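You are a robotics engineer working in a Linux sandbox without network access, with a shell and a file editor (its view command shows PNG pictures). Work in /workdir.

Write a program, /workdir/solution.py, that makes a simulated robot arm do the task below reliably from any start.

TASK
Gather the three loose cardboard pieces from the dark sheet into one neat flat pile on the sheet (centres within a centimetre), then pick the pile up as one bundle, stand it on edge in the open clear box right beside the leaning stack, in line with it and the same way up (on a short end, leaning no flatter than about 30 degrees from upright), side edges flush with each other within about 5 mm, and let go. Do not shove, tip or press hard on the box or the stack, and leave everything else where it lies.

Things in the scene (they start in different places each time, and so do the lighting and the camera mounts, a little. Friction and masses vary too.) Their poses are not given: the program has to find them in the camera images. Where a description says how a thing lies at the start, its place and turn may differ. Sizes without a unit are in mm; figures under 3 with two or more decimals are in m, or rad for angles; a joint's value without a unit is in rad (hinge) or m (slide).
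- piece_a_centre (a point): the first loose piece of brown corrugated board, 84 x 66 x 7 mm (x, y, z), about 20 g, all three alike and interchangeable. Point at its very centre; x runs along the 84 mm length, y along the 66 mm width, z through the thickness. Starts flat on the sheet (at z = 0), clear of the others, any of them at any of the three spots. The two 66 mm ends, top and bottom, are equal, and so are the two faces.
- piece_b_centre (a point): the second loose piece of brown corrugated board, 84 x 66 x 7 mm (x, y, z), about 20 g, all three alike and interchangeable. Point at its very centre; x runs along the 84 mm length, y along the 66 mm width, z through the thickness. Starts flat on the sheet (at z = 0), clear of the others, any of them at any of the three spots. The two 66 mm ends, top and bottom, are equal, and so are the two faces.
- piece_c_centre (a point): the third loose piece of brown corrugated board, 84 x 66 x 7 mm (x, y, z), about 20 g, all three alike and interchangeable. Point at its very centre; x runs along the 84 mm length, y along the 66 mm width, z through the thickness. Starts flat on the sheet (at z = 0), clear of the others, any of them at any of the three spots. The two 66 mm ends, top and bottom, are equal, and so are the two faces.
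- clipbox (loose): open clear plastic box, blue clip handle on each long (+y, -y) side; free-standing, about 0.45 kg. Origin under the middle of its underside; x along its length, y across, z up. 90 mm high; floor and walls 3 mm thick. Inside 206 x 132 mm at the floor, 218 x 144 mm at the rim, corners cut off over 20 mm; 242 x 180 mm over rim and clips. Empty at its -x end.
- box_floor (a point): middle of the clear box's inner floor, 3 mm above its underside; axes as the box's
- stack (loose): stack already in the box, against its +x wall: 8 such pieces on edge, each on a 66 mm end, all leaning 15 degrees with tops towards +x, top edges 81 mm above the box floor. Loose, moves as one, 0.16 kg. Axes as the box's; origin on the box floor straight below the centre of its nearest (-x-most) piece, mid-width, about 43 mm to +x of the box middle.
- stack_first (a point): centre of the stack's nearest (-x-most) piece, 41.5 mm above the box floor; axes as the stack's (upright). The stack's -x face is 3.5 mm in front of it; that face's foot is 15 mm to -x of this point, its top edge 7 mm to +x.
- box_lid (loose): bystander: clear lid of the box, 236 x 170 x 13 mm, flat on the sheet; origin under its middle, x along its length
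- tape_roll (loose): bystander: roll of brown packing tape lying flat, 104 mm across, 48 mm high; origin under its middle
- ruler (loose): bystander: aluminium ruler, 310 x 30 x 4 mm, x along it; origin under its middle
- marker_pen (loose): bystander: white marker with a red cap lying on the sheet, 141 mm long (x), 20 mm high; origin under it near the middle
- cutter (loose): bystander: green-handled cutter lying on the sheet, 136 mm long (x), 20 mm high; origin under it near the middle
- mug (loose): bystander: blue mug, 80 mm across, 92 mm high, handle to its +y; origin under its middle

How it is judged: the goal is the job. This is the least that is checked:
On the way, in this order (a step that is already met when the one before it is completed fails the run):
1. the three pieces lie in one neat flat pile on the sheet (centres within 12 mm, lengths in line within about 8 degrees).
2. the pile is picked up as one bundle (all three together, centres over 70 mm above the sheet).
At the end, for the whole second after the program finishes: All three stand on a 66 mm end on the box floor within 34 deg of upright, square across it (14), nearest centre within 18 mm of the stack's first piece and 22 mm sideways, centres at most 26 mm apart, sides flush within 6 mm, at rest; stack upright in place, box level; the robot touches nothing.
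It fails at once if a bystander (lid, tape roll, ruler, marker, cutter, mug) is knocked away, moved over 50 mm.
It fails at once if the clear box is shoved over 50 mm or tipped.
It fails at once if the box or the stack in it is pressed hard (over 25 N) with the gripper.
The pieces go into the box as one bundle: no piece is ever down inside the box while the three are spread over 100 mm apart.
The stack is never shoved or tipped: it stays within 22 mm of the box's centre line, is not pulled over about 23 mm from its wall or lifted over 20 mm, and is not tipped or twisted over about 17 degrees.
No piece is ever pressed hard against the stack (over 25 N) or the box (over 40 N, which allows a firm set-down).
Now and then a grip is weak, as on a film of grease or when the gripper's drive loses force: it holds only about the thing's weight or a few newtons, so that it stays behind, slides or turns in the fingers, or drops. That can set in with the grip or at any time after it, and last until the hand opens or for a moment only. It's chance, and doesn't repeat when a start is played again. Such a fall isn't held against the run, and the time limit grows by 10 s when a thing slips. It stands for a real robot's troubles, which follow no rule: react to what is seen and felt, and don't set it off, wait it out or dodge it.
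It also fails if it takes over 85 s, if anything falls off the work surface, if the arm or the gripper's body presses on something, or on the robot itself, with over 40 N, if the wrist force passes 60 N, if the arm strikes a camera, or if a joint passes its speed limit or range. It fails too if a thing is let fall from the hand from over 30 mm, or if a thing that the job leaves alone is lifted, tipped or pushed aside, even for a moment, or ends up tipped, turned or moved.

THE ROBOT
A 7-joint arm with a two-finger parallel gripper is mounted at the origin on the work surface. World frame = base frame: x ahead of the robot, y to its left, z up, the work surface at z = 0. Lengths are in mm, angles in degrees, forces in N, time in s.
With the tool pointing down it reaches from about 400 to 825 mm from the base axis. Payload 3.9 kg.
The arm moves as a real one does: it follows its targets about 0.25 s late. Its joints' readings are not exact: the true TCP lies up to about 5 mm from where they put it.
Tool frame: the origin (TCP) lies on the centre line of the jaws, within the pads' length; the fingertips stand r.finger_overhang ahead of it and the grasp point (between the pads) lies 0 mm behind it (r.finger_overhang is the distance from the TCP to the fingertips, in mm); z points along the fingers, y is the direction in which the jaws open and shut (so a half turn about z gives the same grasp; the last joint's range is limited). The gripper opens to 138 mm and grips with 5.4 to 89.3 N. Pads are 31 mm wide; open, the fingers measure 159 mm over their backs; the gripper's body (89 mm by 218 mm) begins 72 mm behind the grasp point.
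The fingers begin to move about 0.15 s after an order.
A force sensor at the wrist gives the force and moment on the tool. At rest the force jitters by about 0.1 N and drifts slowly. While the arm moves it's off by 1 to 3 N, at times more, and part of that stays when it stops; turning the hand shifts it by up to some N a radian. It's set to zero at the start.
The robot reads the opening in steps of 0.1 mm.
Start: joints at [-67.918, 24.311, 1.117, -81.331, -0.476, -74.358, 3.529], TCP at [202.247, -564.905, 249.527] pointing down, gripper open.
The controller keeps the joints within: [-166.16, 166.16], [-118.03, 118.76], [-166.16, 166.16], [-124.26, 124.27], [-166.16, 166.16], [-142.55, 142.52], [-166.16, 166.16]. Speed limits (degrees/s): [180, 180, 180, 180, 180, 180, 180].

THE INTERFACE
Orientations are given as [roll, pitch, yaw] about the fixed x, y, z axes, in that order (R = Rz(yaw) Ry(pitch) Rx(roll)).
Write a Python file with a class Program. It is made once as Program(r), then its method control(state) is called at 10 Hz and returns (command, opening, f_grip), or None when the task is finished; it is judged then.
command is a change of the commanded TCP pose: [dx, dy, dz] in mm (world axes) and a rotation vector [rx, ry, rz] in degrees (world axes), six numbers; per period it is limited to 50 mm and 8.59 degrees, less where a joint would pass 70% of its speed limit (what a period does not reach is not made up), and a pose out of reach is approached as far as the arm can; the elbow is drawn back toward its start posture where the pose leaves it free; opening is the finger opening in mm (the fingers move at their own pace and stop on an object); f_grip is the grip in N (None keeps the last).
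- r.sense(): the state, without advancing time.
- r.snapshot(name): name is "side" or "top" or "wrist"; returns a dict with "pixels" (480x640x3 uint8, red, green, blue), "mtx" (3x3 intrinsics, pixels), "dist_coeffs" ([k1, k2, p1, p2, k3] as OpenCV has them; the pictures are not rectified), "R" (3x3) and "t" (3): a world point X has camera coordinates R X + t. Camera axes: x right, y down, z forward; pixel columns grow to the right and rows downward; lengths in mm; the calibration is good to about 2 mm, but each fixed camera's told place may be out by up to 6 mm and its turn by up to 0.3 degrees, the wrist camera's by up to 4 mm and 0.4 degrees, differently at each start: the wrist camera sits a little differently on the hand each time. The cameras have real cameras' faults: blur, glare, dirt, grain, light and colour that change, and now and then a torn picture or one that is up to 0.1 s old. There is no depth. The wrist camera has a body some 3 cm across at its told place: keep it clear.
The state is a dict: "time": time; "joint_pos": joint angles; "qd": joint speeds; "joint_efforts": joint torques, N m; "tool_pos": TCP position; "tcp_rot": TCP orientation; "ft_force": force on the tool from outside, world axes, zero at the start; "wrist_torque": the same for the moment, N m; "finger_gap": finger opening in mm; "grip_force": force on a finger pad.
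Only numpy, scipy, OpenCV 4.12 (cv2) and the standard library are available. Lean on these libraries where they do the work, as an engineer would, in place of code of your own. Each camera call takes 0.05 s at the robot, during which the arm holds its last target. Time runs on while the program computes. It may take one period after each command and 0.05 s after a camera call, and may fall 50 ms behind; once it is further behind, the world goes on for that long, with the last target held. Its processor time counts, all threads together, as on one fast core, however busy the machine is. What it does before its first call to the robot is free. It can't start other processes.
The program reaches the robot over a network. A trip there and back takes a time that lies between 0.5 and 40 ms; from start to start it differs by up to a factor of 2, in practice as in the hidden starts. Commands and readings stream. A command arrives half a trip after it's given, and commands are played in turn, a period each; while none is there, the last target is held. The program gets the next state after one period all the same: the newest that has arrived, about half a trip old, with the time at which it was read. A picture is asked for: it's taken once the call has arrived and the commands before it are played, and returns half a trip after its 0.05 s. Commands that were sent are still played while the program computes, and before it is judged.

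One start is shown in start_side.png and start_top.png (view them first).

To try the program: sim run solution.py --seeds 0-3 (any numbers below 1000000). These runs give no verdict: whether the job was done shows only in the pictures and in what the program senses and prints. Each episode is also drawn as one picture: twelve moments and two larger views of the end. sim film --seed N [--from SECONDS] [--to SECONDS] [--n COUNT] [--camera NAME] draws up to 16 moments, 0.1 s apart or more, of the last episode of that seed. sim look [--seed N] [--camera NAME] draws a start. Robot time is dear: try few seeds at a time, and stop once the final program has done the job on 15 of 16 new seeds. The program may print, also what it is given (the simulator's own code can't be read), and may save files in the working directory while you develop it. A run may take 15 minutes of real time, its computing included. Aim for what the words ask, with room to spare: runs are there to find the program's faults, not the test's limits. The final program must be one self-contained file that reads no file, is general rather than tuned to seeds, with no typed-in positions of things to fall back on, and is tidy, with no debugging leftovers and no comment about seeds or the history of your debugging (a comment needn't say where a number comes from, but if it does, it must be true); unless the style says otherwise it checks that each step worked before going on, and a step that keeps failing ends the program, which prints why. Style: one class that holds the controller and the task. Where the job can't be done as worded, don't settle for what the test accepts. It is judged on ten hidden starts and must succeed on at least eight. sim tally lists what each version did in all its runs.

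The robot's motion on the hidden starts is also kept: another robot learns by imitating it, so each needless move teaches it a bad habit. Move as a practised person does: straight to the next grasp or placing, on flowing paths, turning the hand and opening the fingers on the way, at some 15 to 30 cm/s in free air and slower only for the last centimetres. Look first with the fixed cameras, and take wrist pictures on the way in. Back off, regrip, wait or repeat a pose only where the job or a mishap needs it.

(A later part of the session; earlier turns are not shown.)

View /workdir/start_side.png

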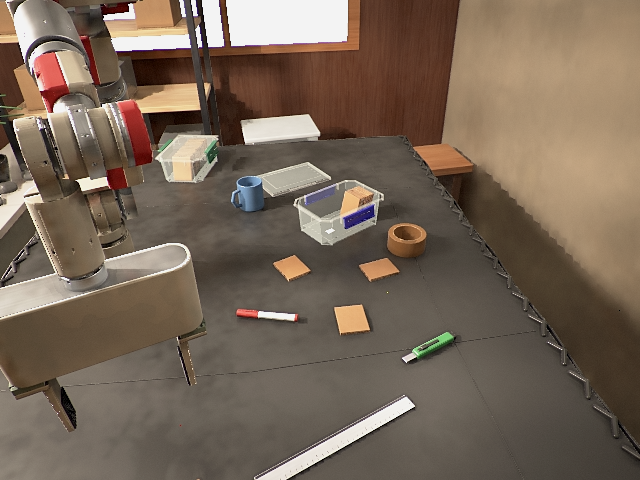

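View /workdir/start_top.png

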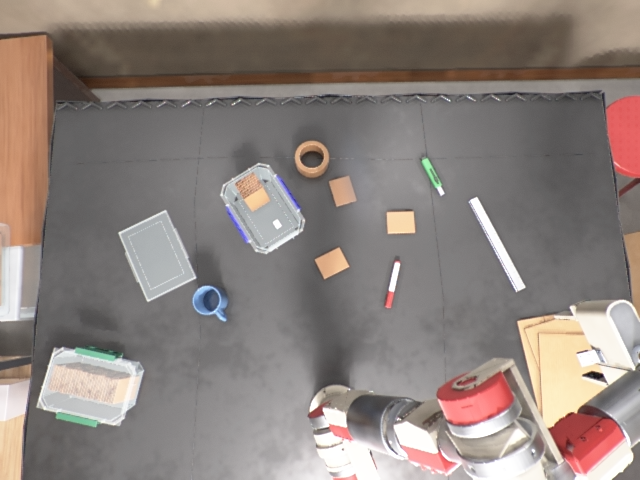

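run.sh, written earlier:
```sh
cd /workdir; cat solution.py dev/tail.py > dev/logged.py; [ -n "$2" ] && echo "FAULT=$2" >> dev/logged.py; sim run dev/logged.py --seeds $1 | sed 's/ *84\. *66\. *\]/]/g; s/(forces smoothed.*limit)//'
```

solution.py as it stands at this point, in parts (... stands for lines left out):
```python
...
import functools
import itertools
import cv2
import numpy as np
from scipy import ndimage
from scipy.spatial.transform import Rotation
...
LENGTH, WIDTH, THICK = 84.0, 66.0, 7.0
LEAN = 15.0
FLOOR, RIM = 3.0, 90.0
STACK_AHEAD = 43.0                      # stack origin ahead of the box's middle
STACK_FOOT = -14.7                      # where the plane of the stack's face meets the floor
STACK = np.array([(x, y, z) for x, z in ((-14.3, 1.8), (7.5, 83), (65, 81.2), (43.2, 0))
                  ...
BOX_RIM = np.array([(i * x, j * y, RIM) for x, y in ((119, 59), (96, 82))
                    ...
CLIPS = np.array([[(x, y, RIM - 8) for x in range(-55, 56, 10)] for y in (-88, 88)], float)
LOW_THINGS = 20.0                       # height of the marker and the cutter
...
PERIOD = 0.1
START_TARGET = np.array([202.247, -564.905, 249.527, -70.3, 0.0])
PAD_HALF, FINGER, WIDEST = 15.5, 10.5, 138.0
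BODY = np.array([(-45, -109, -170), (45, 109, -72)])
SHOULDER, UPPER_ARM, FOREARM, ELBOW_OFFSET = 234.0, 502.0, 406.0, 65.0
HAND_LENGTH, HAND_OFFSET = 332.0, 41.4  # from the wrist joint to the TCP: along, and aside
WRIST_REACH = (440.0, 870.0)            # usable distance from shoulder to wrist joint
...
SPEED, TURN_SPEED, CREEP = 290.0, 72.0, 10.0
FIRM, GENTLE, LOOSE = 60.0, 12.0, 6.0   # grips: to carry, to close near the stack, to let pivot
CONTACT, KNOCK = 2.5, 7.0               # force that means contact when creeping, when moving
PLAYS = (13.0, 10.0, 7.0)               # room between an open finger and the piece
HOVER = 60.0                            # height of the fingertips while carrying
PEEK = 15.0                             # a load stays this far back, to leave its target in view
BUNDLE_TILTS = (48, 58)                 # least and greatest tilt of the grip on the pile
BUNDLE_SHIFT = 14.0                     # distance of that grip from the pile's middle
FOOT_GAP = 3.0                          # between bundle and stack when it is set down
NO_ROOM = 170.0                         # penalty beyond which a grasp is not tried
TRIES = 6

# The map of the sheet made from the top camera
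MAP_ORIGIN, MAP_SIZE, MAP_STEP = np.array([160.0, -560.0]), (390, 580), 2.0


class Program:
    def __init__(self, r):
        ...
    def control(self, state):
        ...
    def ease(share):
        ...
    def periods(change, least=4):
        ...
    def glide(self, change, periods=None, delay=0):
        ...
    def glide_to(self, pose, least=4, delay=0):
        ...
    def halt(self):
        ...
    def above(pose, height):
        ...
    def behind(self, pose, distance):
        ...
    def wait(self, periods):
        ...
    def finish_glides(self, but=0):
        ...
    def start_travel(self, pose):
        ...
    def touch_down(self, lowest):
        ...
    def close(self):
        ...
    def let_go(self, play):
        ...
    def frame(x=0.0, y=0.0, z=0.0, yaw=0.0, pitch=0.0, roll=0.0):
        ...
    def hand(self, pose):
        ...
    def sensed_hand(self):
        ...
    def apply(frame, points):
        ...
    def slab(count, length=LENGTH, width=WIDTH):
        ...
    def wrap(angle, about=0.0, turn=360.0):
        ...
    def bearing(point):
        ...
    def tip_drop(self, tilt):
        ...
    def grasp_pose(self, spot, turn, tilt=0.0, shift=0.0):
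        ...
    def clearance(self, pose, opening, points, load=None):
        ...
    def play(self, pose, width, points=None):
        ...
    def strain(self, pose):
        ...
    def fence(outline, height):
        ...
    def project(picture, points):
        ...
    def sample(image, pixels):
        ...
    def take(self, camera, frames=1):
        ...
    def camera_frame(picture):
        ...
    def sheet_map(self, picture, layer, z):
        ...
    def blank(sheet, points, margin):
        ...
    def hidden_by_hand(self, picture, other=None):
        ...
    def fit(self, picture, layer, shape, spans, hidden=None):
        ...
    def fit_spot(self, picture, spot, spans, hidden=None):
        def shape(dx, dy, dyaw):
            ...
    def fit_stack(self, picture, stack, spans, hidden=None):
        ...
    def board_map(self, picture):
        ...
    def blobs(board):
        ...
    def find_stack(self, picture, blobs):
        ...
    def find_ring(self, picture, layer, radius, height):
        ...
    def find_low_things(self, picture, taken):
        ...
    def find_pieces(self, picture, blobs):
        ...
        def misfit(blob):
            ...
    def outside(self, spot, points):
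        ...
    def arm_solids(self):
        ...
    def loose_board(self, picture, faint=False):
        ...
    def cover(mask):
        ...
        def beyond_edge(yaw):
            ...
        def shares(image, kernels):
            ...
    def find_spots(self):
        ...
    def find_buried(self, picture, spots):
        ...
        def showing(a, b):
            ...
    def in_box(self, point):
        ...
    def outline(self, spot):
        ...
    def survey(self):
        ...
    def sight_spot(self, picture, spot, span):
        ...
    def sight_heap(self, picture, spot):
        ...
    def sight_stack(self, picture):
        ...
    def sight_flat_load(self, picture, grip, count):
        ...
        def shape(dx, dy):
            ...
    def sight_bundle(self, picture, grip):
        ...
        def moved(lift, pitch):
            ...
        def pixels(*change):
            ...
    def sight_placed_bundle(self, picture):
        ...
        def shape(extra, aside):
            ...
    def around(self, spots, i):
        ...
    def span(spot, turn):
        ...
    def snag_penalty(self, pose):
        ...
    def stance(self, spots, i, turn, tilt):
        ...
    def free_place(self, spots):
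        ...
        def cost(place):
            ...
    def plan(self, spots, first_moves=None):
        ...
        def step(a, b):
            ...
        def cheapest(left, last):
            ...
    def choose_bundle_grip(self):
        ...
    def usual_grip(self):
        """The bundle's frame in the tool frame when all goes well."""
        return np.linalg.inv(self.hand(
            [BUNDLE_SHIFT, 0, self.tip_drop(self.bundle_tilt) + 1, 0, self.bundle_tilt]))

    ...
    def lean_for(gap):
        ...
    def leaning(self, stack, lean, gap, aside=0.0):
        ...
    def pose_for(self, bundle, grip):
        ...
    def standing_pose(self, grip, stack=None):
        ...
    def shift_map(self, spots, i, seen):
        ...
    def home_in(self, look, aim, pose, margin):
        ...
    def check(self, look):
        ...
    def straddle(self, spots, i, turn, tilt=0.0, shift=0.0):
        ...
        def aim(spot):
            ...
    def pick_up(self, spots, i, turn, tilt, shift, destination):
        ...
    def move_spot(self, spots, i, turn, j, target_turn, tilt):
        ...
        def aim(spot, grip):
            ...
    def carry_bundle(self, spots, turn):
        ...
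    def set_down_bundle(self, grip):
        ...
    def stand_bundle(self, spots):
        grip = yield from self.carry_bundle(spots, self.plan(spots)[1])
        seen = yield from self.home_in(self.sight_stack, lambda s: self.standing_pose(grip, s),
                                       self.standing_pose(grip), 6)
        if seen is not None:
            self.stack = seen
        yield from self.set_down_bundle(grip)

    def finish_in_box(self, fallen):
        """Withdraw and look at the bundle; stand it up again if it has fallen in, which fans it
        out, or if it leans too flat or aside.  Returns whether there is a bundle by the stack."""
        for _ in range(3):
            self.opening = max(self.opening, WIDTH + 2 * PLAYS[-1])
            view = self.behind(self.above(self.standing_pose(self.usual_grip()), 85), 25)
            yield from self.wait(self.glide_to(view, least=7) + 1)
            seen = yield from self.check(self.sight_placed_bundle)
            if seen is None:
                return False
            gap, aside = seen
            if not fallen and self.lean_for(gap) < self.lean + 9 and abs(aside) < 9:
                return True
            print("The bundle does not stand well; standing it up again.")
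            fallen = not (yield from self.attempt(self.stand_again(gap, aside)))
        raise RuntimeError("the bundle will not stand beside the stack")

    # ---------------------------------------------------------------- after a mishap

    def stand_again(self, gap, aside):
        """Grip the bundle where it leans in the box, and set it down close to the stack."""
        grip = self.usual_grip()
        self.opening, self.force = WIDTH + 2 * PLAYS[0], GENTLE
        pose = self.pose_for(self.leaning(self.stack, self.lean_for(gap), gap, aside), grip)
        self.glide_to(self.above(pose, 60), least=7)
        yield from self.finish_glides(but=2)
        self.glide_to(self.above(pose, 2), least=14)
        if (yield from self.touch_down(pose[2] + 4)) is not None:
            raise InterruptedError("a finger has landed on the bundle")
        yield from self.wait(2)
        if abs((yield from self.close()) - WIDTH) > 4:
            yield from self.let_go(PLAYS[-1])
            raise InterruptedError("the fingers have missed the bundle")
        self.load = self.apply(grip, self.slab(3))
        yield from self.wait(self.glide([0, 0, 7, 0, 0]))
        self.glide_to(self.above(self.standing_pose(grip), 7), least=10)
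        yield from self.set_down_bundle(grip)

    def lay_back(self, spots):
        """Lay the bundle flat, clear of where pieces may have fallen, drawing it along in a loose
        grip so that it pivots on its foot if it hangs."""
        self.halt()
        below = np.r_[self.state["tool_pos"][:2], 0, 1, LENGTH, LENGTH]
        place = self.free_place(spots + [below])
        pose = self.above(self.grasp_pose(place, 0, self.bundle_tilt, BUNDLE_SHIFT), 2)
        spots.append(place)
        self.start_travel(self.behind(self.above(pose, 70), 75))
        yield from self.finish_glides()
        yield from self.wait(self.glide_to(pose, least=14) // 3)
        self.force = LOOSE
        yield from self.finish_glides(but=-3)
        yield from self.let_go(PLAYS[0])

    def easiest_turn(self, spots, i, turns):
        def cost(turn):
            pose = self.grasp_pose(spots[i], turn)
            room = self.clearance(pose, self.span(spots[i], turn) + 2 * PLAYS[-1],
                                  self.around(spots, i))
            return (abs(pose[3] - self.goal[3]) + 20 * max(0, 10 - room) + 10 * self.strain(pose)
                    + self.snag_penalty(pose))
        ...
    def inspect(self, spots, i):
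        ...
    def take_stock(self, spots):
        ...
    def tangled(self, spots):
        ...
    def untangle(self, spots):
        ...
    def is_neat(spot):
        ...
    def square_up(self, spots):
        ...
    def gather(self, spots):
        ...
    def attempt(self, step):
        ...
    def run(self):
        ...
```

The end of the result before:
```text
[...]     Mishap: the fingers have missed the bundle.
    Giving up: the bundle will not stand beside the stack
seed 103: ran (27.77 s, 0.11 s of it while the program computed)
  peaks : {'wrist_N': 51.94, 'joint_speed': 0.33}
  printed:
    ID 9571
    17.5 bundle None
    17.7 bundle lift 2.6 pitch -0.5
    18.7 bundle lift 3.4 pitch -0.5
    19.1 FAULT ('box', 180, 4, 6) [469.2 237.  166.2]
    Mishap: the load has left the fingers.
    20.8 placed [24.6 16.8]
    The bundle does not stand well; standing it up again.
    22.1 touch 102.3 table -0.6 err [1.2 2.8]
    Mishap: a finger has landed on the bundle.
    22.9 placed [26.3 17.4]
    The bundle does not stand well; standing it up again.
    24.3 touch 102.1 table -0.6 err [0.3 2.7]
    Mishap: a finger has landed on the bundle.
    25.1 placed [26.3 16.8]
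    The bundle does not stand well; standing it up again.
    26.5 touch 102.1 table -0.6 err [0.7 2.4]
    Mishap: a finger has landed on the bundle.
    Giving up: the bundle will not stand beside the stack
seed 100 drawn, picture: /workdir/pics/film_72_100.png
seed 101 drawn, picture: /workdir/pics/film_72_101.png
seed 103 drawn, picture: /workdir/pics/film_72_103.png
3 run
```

```bash
cd /workdir && python3 -m dev.show 6738 25 50 a.png; python3 -m dev.show 9571 19 50 b.png; python3 - <<'E'
import cv2,numpy as np
ims=[cv2.imread(f'pics/film_72_{s}.png')[675:,:600] for s in (100,101,103)]
a,b=cv2.imread('a.png'),cv2.imread('b.png')
top=np.hstack(ims); top=np.pad(top,((0,0),(0,2400-top.shape[1]),(0,0)))
cv2.imwrite('m.png',np.vstack([top,a,b]))
E
```

View /workdir/m.png

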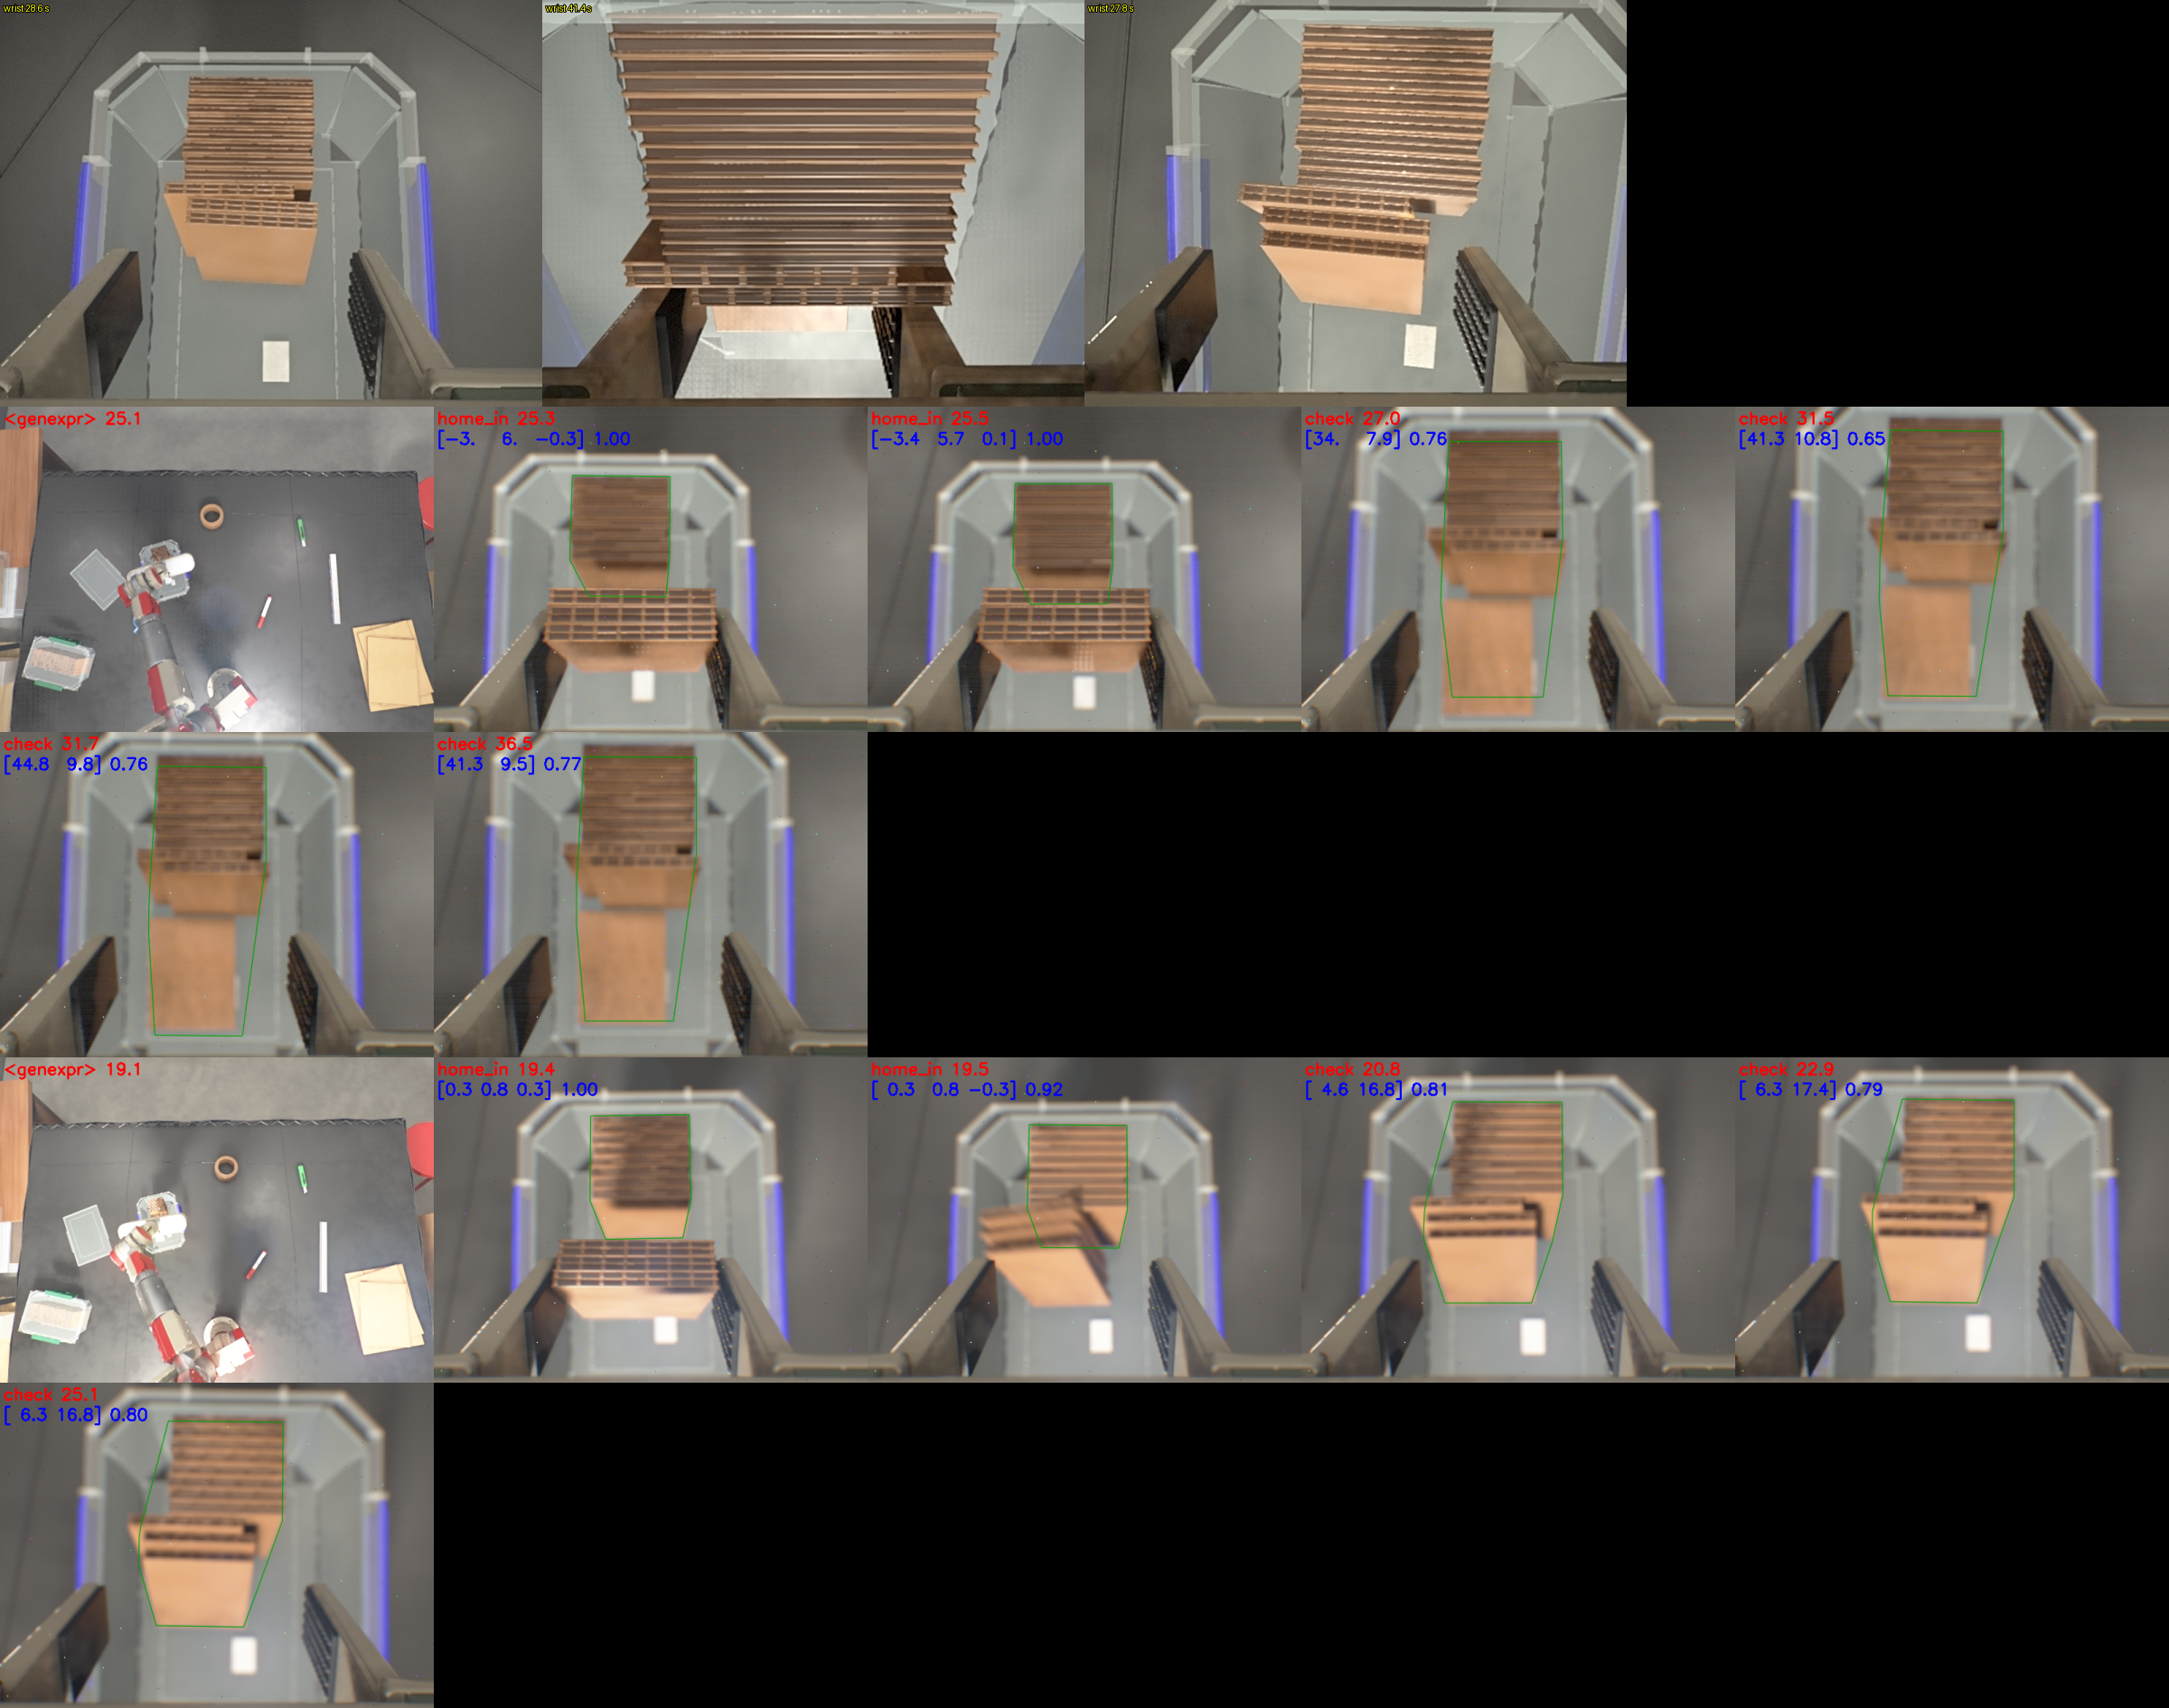

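```bash
cd /workdir && python3 - <<'E'
s=open('solution.py').read()
def rep(a,b):
    global s
    assert s.count(a)==1,(s.count(a),a)
    s=s.replace(a,b)
rep('''NO_ROOM = 170.0 ''','''BOX_OPENING = 106.0                     # widest opening that clears the walls of the box
NO_ROOM = 170.0 ''')
rep("[BUNDLE_SHIFT, 0, self.tip_drop(self.bundle_tilt) + 1, 0, self.bundle_tilt]","[BUNDLE_SHIFT, self.aside, self.tip_drop(self.bundle_tilt) + 1, 0, self.bundle_tilt]")
a=s.index("    def finish_in_box("); b=s.index("    def lay_back(")
s=s[:a]+'''    def finish_in_box(self, fallen):
        """Withdraw, look at the bundle and put it right if need be; one that has fallen in is
        fanned out.  Returns whether there is a bundle by the stack."""
        for _ in range(4):
            self.opening = max(self.opening, WIDTH + 2 * PLAYS[-1])
            view = self.behind(self.above(self.standing_pose(self.usual_grip()), 85), 25)
            yield from self.wait(self.glide_to(view, least=7) + 1)
            seen = yield from self.check(self.sight_placed_bundle)
            if seen is None:
                return False
            gap, aside = seen
            if gap > 45:
                raise RuntimeError("a piece lies flat in the box, where the fingers cannot reach")
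            if fallen or abs(aside) > 9:
                print("Squaring the bundle with the stack.")
                fallen = not (yield from self.attempt(self.square_in_box(gap)))
            elif self.lean_for(gap) > self.lean + 9:
                print("The bundle leans too flat; standing it up again.")
                fallen = not (yield from self.attempt(self.stand_again(gap)))
            else:
                return True
        raise RuntimeError("the bundle will not stand beside the stack")

    # ---------------------------------------------------------------- after a mishap

    def pinch_in_box(self, gap, depth):
        """Close the fingers gently on the leaning bundle, in line with the stack and reaching
        some depth beyond the bundle towards it."""
        self.opening, self.force = BOX_OPENING, GENTLE
        bundle = self.leaning(self.stack, self.lean_for(gap), gap)
        pose = self.pose_for(bundle @ self.frame(z=-depth), self.usual_grip())
        self.glide_to(self.above(pose, 48), least=7)
        yield from self.finish_glides(but=1)
        self.glide_to(self.above(pose, 2), least=20)
        if (yield from self.touch_down(pose[2] + 4)) is not None:
            raise InterruptedError("a finger has landed on the bundle")
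        yield from self.wait(2)
        if abs((yield from self.close()) - WIDTH) > 6:
            yield from self.let_go(PLAYS[0])
            raise InterruptedError("the bundle has not closed up between the fingers")

    def square_in_box(self, gap):
        yield from self.pinch_in_box(gap / 2, 7)
        yield from self.let_go(PLAYS[-1])

    def stand_again(self, gap):
        depth = 3
        yield from self.pinch_in_box(gap, depth)
        grip = self.usual_grip() @ self.frame(z=depth)
        self.load = self.apply(grip, self.slab(3))
        yield from self.wait(self.glide([0, 0, 7, 0, 0]))
        self.glide_to(self.above(self.standing_pose(grip), 7), least=10)
        yield from self.set_down_bundle(grip)

'''+s[b:]
open('solution.py','w').write(s)
E
bash dev/run.sh 100,102,103 "{9314:('box',185,4,6), 9571:('box',180,4,6), 2497:('box',170,4,6)}" | grep -v "touch 1[18]\.\|plan"
cat > dev/ends.py <<'E'
import cv2,numpy as np,sys,glob,os
from dev.u import sheet
ims=[]
for s in sys.argv[1:]:
    im=cv2.imread(max(glob.glob(f'pics/film_*_{s}.png'),key=os.path.getmtime))[675:,:600].copy()
    cv2.putText(im,s,(500,30),0,1,(0,0,255),2);ims.append(im)
sheet(ims,min(4,len(ims)),'m.png')
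E
python3 -m dev.ends 100 102 103
```

View /workdir/m.png

```text
seed 100: ran (33.6 s, 0.12 s of it while the program computed)
  peaks : {'wrist_N': 10.79, 'joint_speed': 0.39}
  printed:
    ID 9314
    17.7 bundle lift 2.9 pitch -0.5
    18.7 bundle lift 4.0 pitch -0.0
    19.1 FAULT ('box', 185, 4, 6) [537.8 219.6 168.1]
    Mishap: the load has left the fingers.
    20.7 placed [13.  9.]
    Squaring the bundle with the stack.
    23.5 touch None table -0.5 err [0.1 0. ]
    25.3 placed [13.7 -0.1]
    The bundle leans too flat; standing it up again.
    28.1 touch None table -0.5 err [ 0.1 -0. ]
    31.1 touch 62.6 table -0.5 err [1.2 0.8]
    32.2 placed [ 3.2 -0.4]
    The bundle stands beside the stack.
seed 102: ran (35.81 s, 0.1 s of it while the program computed)
  peaks : {'wrist_N': 16.57, 'joint_speed': 0.43}
  printed:
    ID 2497
    19.2 touch 25.5 table 0.8 err [0.3 0.1]
    23.7 bundle lift -0.5 pitch -1.0
    26.9 bundle lift -0.5 pitch -1.0
    27.7 FAULT ('box', 170, 4, 6) [591.7 264.5 169. ]
    Mishap: the load has left the fingers.
    29.2 placed None
    29.4 placed None
    34.3 spots buried []
    Giving up: there are no pieces on the sheet, and no bundle by the stack
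seed 103: ran (30.93 s, 0.11 s of it while the program computed)
  peaks : {'wrist_N': 13.41, 'joint_speed': 0.33}
  printed:
    ID 9571
    17.5 bundle None
    17.7 bundle lift 2.6 pitch -0.5
    18.7 bundle lift 3.4 pitch -0.5
    19.1 FAULT ('box', 180, 4, 6) [469.2 237.  166.2]
    Mishap: the load has left the fingers.
    20.8 placed [24.6 16.8]
    Squaring the bundle with the stack.
    23.5 touch None table -0.6 err [-0.1  0.5]
    Mishap: the bundle has not closed up between the fingers.
    25.5 placed None
    25.7 placed None
    29.5 spots buried []
    Giving up: there are no pieces on the sheet, and no bundle by the stack
seed 100 drawn, picture: /workdir/pics/film_75_100.png
seed 102 drawn, picture: /workdir/pics/film_75_102.png
seed 103 drawn, picture: /workdir/pics/film_75_103.png
3 run
```

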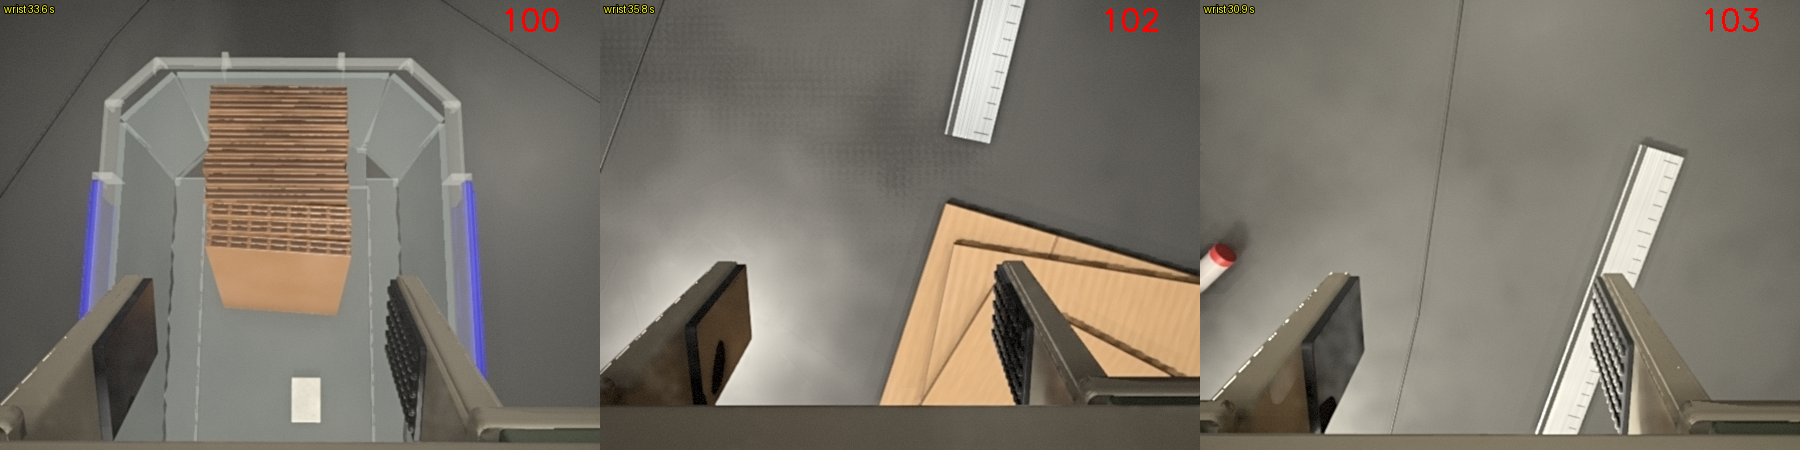

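```bash
cd /workdir && python3 -m dev.show 2497 27 50 a.png; python3 -m dev.show 9571 19.3 50 b.png; python3 - <<'E'
import cv2,numpy as np
cv2.imwrite('m.png',np.vstack([cv2.imread('a.png'),cv2.imread('b.png')]))
E
python3 -m dev.tr 9571 22.8 25 | cut -c1-125
```

View /workdir/m.png

```text
22.84 [498.7 267.   67.7  12.5 -13.9] [ 0.5  0.5 11.2] [-180.   -13.9   12.5] [-1.1  0.8 -0.1] 106 106.0 0.2 [  36.3   24.5  
22.94 [498.7 267.   65.4  12.5 -13.9] [ 0.3  0.3 10. ] [-180.   -13.9   12.5] [-1.1  0.3  0.6] 106 106.0 0.2 [  36.5   24.9  
23.04 [498.7 267.   63.5  12.5 -13.9] [0.2 0.2 8.7] [180.  -13.9  12.5] [-0.8  1.3  0.5] 106 106.0 0.2 [  36.7   25.2   -2.9 
23.14 [498.7 267.   62.1  12.5 -13.9] [0.1 0.2 7.2] [180.  -13.9  12.6] [-0.7  0.9  0.2] 106 106.0 0.3 [  36.9   25.5   -3.1 
23.24 [498.7 267.   61.3  12.5 -13.9] [0.1 0.2 5.6] [179.9 -13.9  12.7] [-0.9  1.   0.3] 106 106.0 0.3 [  37.    25.8   -3.3 
23.34 [498.7 267.   60.   12.5 -13.9] [0.1 0.2 4.8] [180.  -13.9  12.6] [-1.   0.6  0.7] 106 106.0 0.3 [  37.2   26.    -3.5 
23.44 [498.7 267.   59.   12.5 -13.9] [0.  0.2 4.2] [180.  -13.9  12.6] [-1.1  0.6  0.8] 106 106.0 0.3 [  37.3   26.2   -3.7 
23.54 [498.7 267.   59.   12.5 -13.9] [-0.1  0.5  2.9] [180.  -13.9  12.6] [-0.3  0.5  0.5] 106 106.0 0.4 [  37.5   26.3   -3
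23.64 [498.7 267.   59.   12.5 -13.9] [-0.3  0.7  1.7] [180.  -13.9  12.6] [-0.9  0.6  0.9] 106 106.0 0.4 [  37.7   26.5   -4
23.74 [498.7 267.   59.   12.5 -13.9] [-0.3  0.7  0.9] [180.  -13.9  12.6] [-1.   0.9  1.2] 50 106.0 0.5 [  37.8   26.6   -4.
23.84 [498.7 267.   59.   12.5 -13.9] [-0.4  0.5  0.3] [-180.   -13.9   12.5] [-1.3  0.8  0.8] 50 106.0 0.4 [  37.9   26.6   
23.94 [498.7 267.   59.   12.5 -13.9] [-0.7  0.6 -0. ] [-180.   -13.9   12.6] [-1.8  1.6  1.5] 50 101.6 0.8 [  38.    26.7   
24.04 [498.7 267.   59.   12.5 -13.9] [-1.   0.9 -0.2] [-180.   -13.8   12.6] [-2.2  2.1  1.7] 50 78.7 0.9 [  38.1   26.7   -
24.14 [498.7 267.   59.   12.5 -13.9] [-1.  -0.4 -0.7] [180.  -13.8  12.5] [-0.3  0.7 -0.2] 50 55.6 0.1 [  38.2   26.8   -4.8
24.24 [498.7 267.   59.   12.5 -13.9] [-1.3 -0.2 -0.8] [180.  -13.8  12.5] [-1.4  2.6  0.4] 50 50.7 0.8 [  38.3   26.8   -4.9
24.34 [498.7 267.   59.   12.5 -13.9] [-1.4 -0.4 -0.9] [180.  -13.8  12.5] [-1.8  2.2  1.3] 50 50.1 1.1 [  38.4   26.8   -5.1
24.44 [498.7 267.   59.   12.5 -13.9] [-1.5 -0.6 -0.9] [180.  -13.8  12.5] [-1.8  2.3  1.6] 75 50.0 1.3 [  38.5   26.8   -5.2
24.54 [498.7 267.   59.   12.5 -13.9] [-1.6 -0.8 -1. ] [180.  -13.8  12.5] [-1.4  2.7  2. ] 75 50.0 1.4 [  38.6   26.8   -5.3
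24.64 [498.7 267.   59.   12.5 -13.9] [-1.8 -1.6 -1.2] [179.9 -13.7  12.5] [-0.8  0.9 -0.3] 75 54.4 0.0 [  38.7   26.9   -5.5
24.74 [497.3 266.7  63.3  12.5 -14.3] [ 0.8 -2.5 -5.5] [179.9 -13.7  12.3] [-0.8  1.1  0.2] 80 72.0 0.0 [  38.6   26.9   -5.6
24.84 [493.1 265.8  75.5  12.4 -15.4] [  6.1  -1.8 -17.2] [179.9 -13.8  12.2] [-0.7  1.   0.1] 80 75.5 0.0 [  38.6   26.9   -
24.94 [487.1 264.4  93.1  12.4 -17. ] [ 12.2  -1.  -34.5] [179.9 -13.8  12.1] [-0.7  0.9 -0.1] 80 78.1 0.0 [  38.8   26.9   -
```

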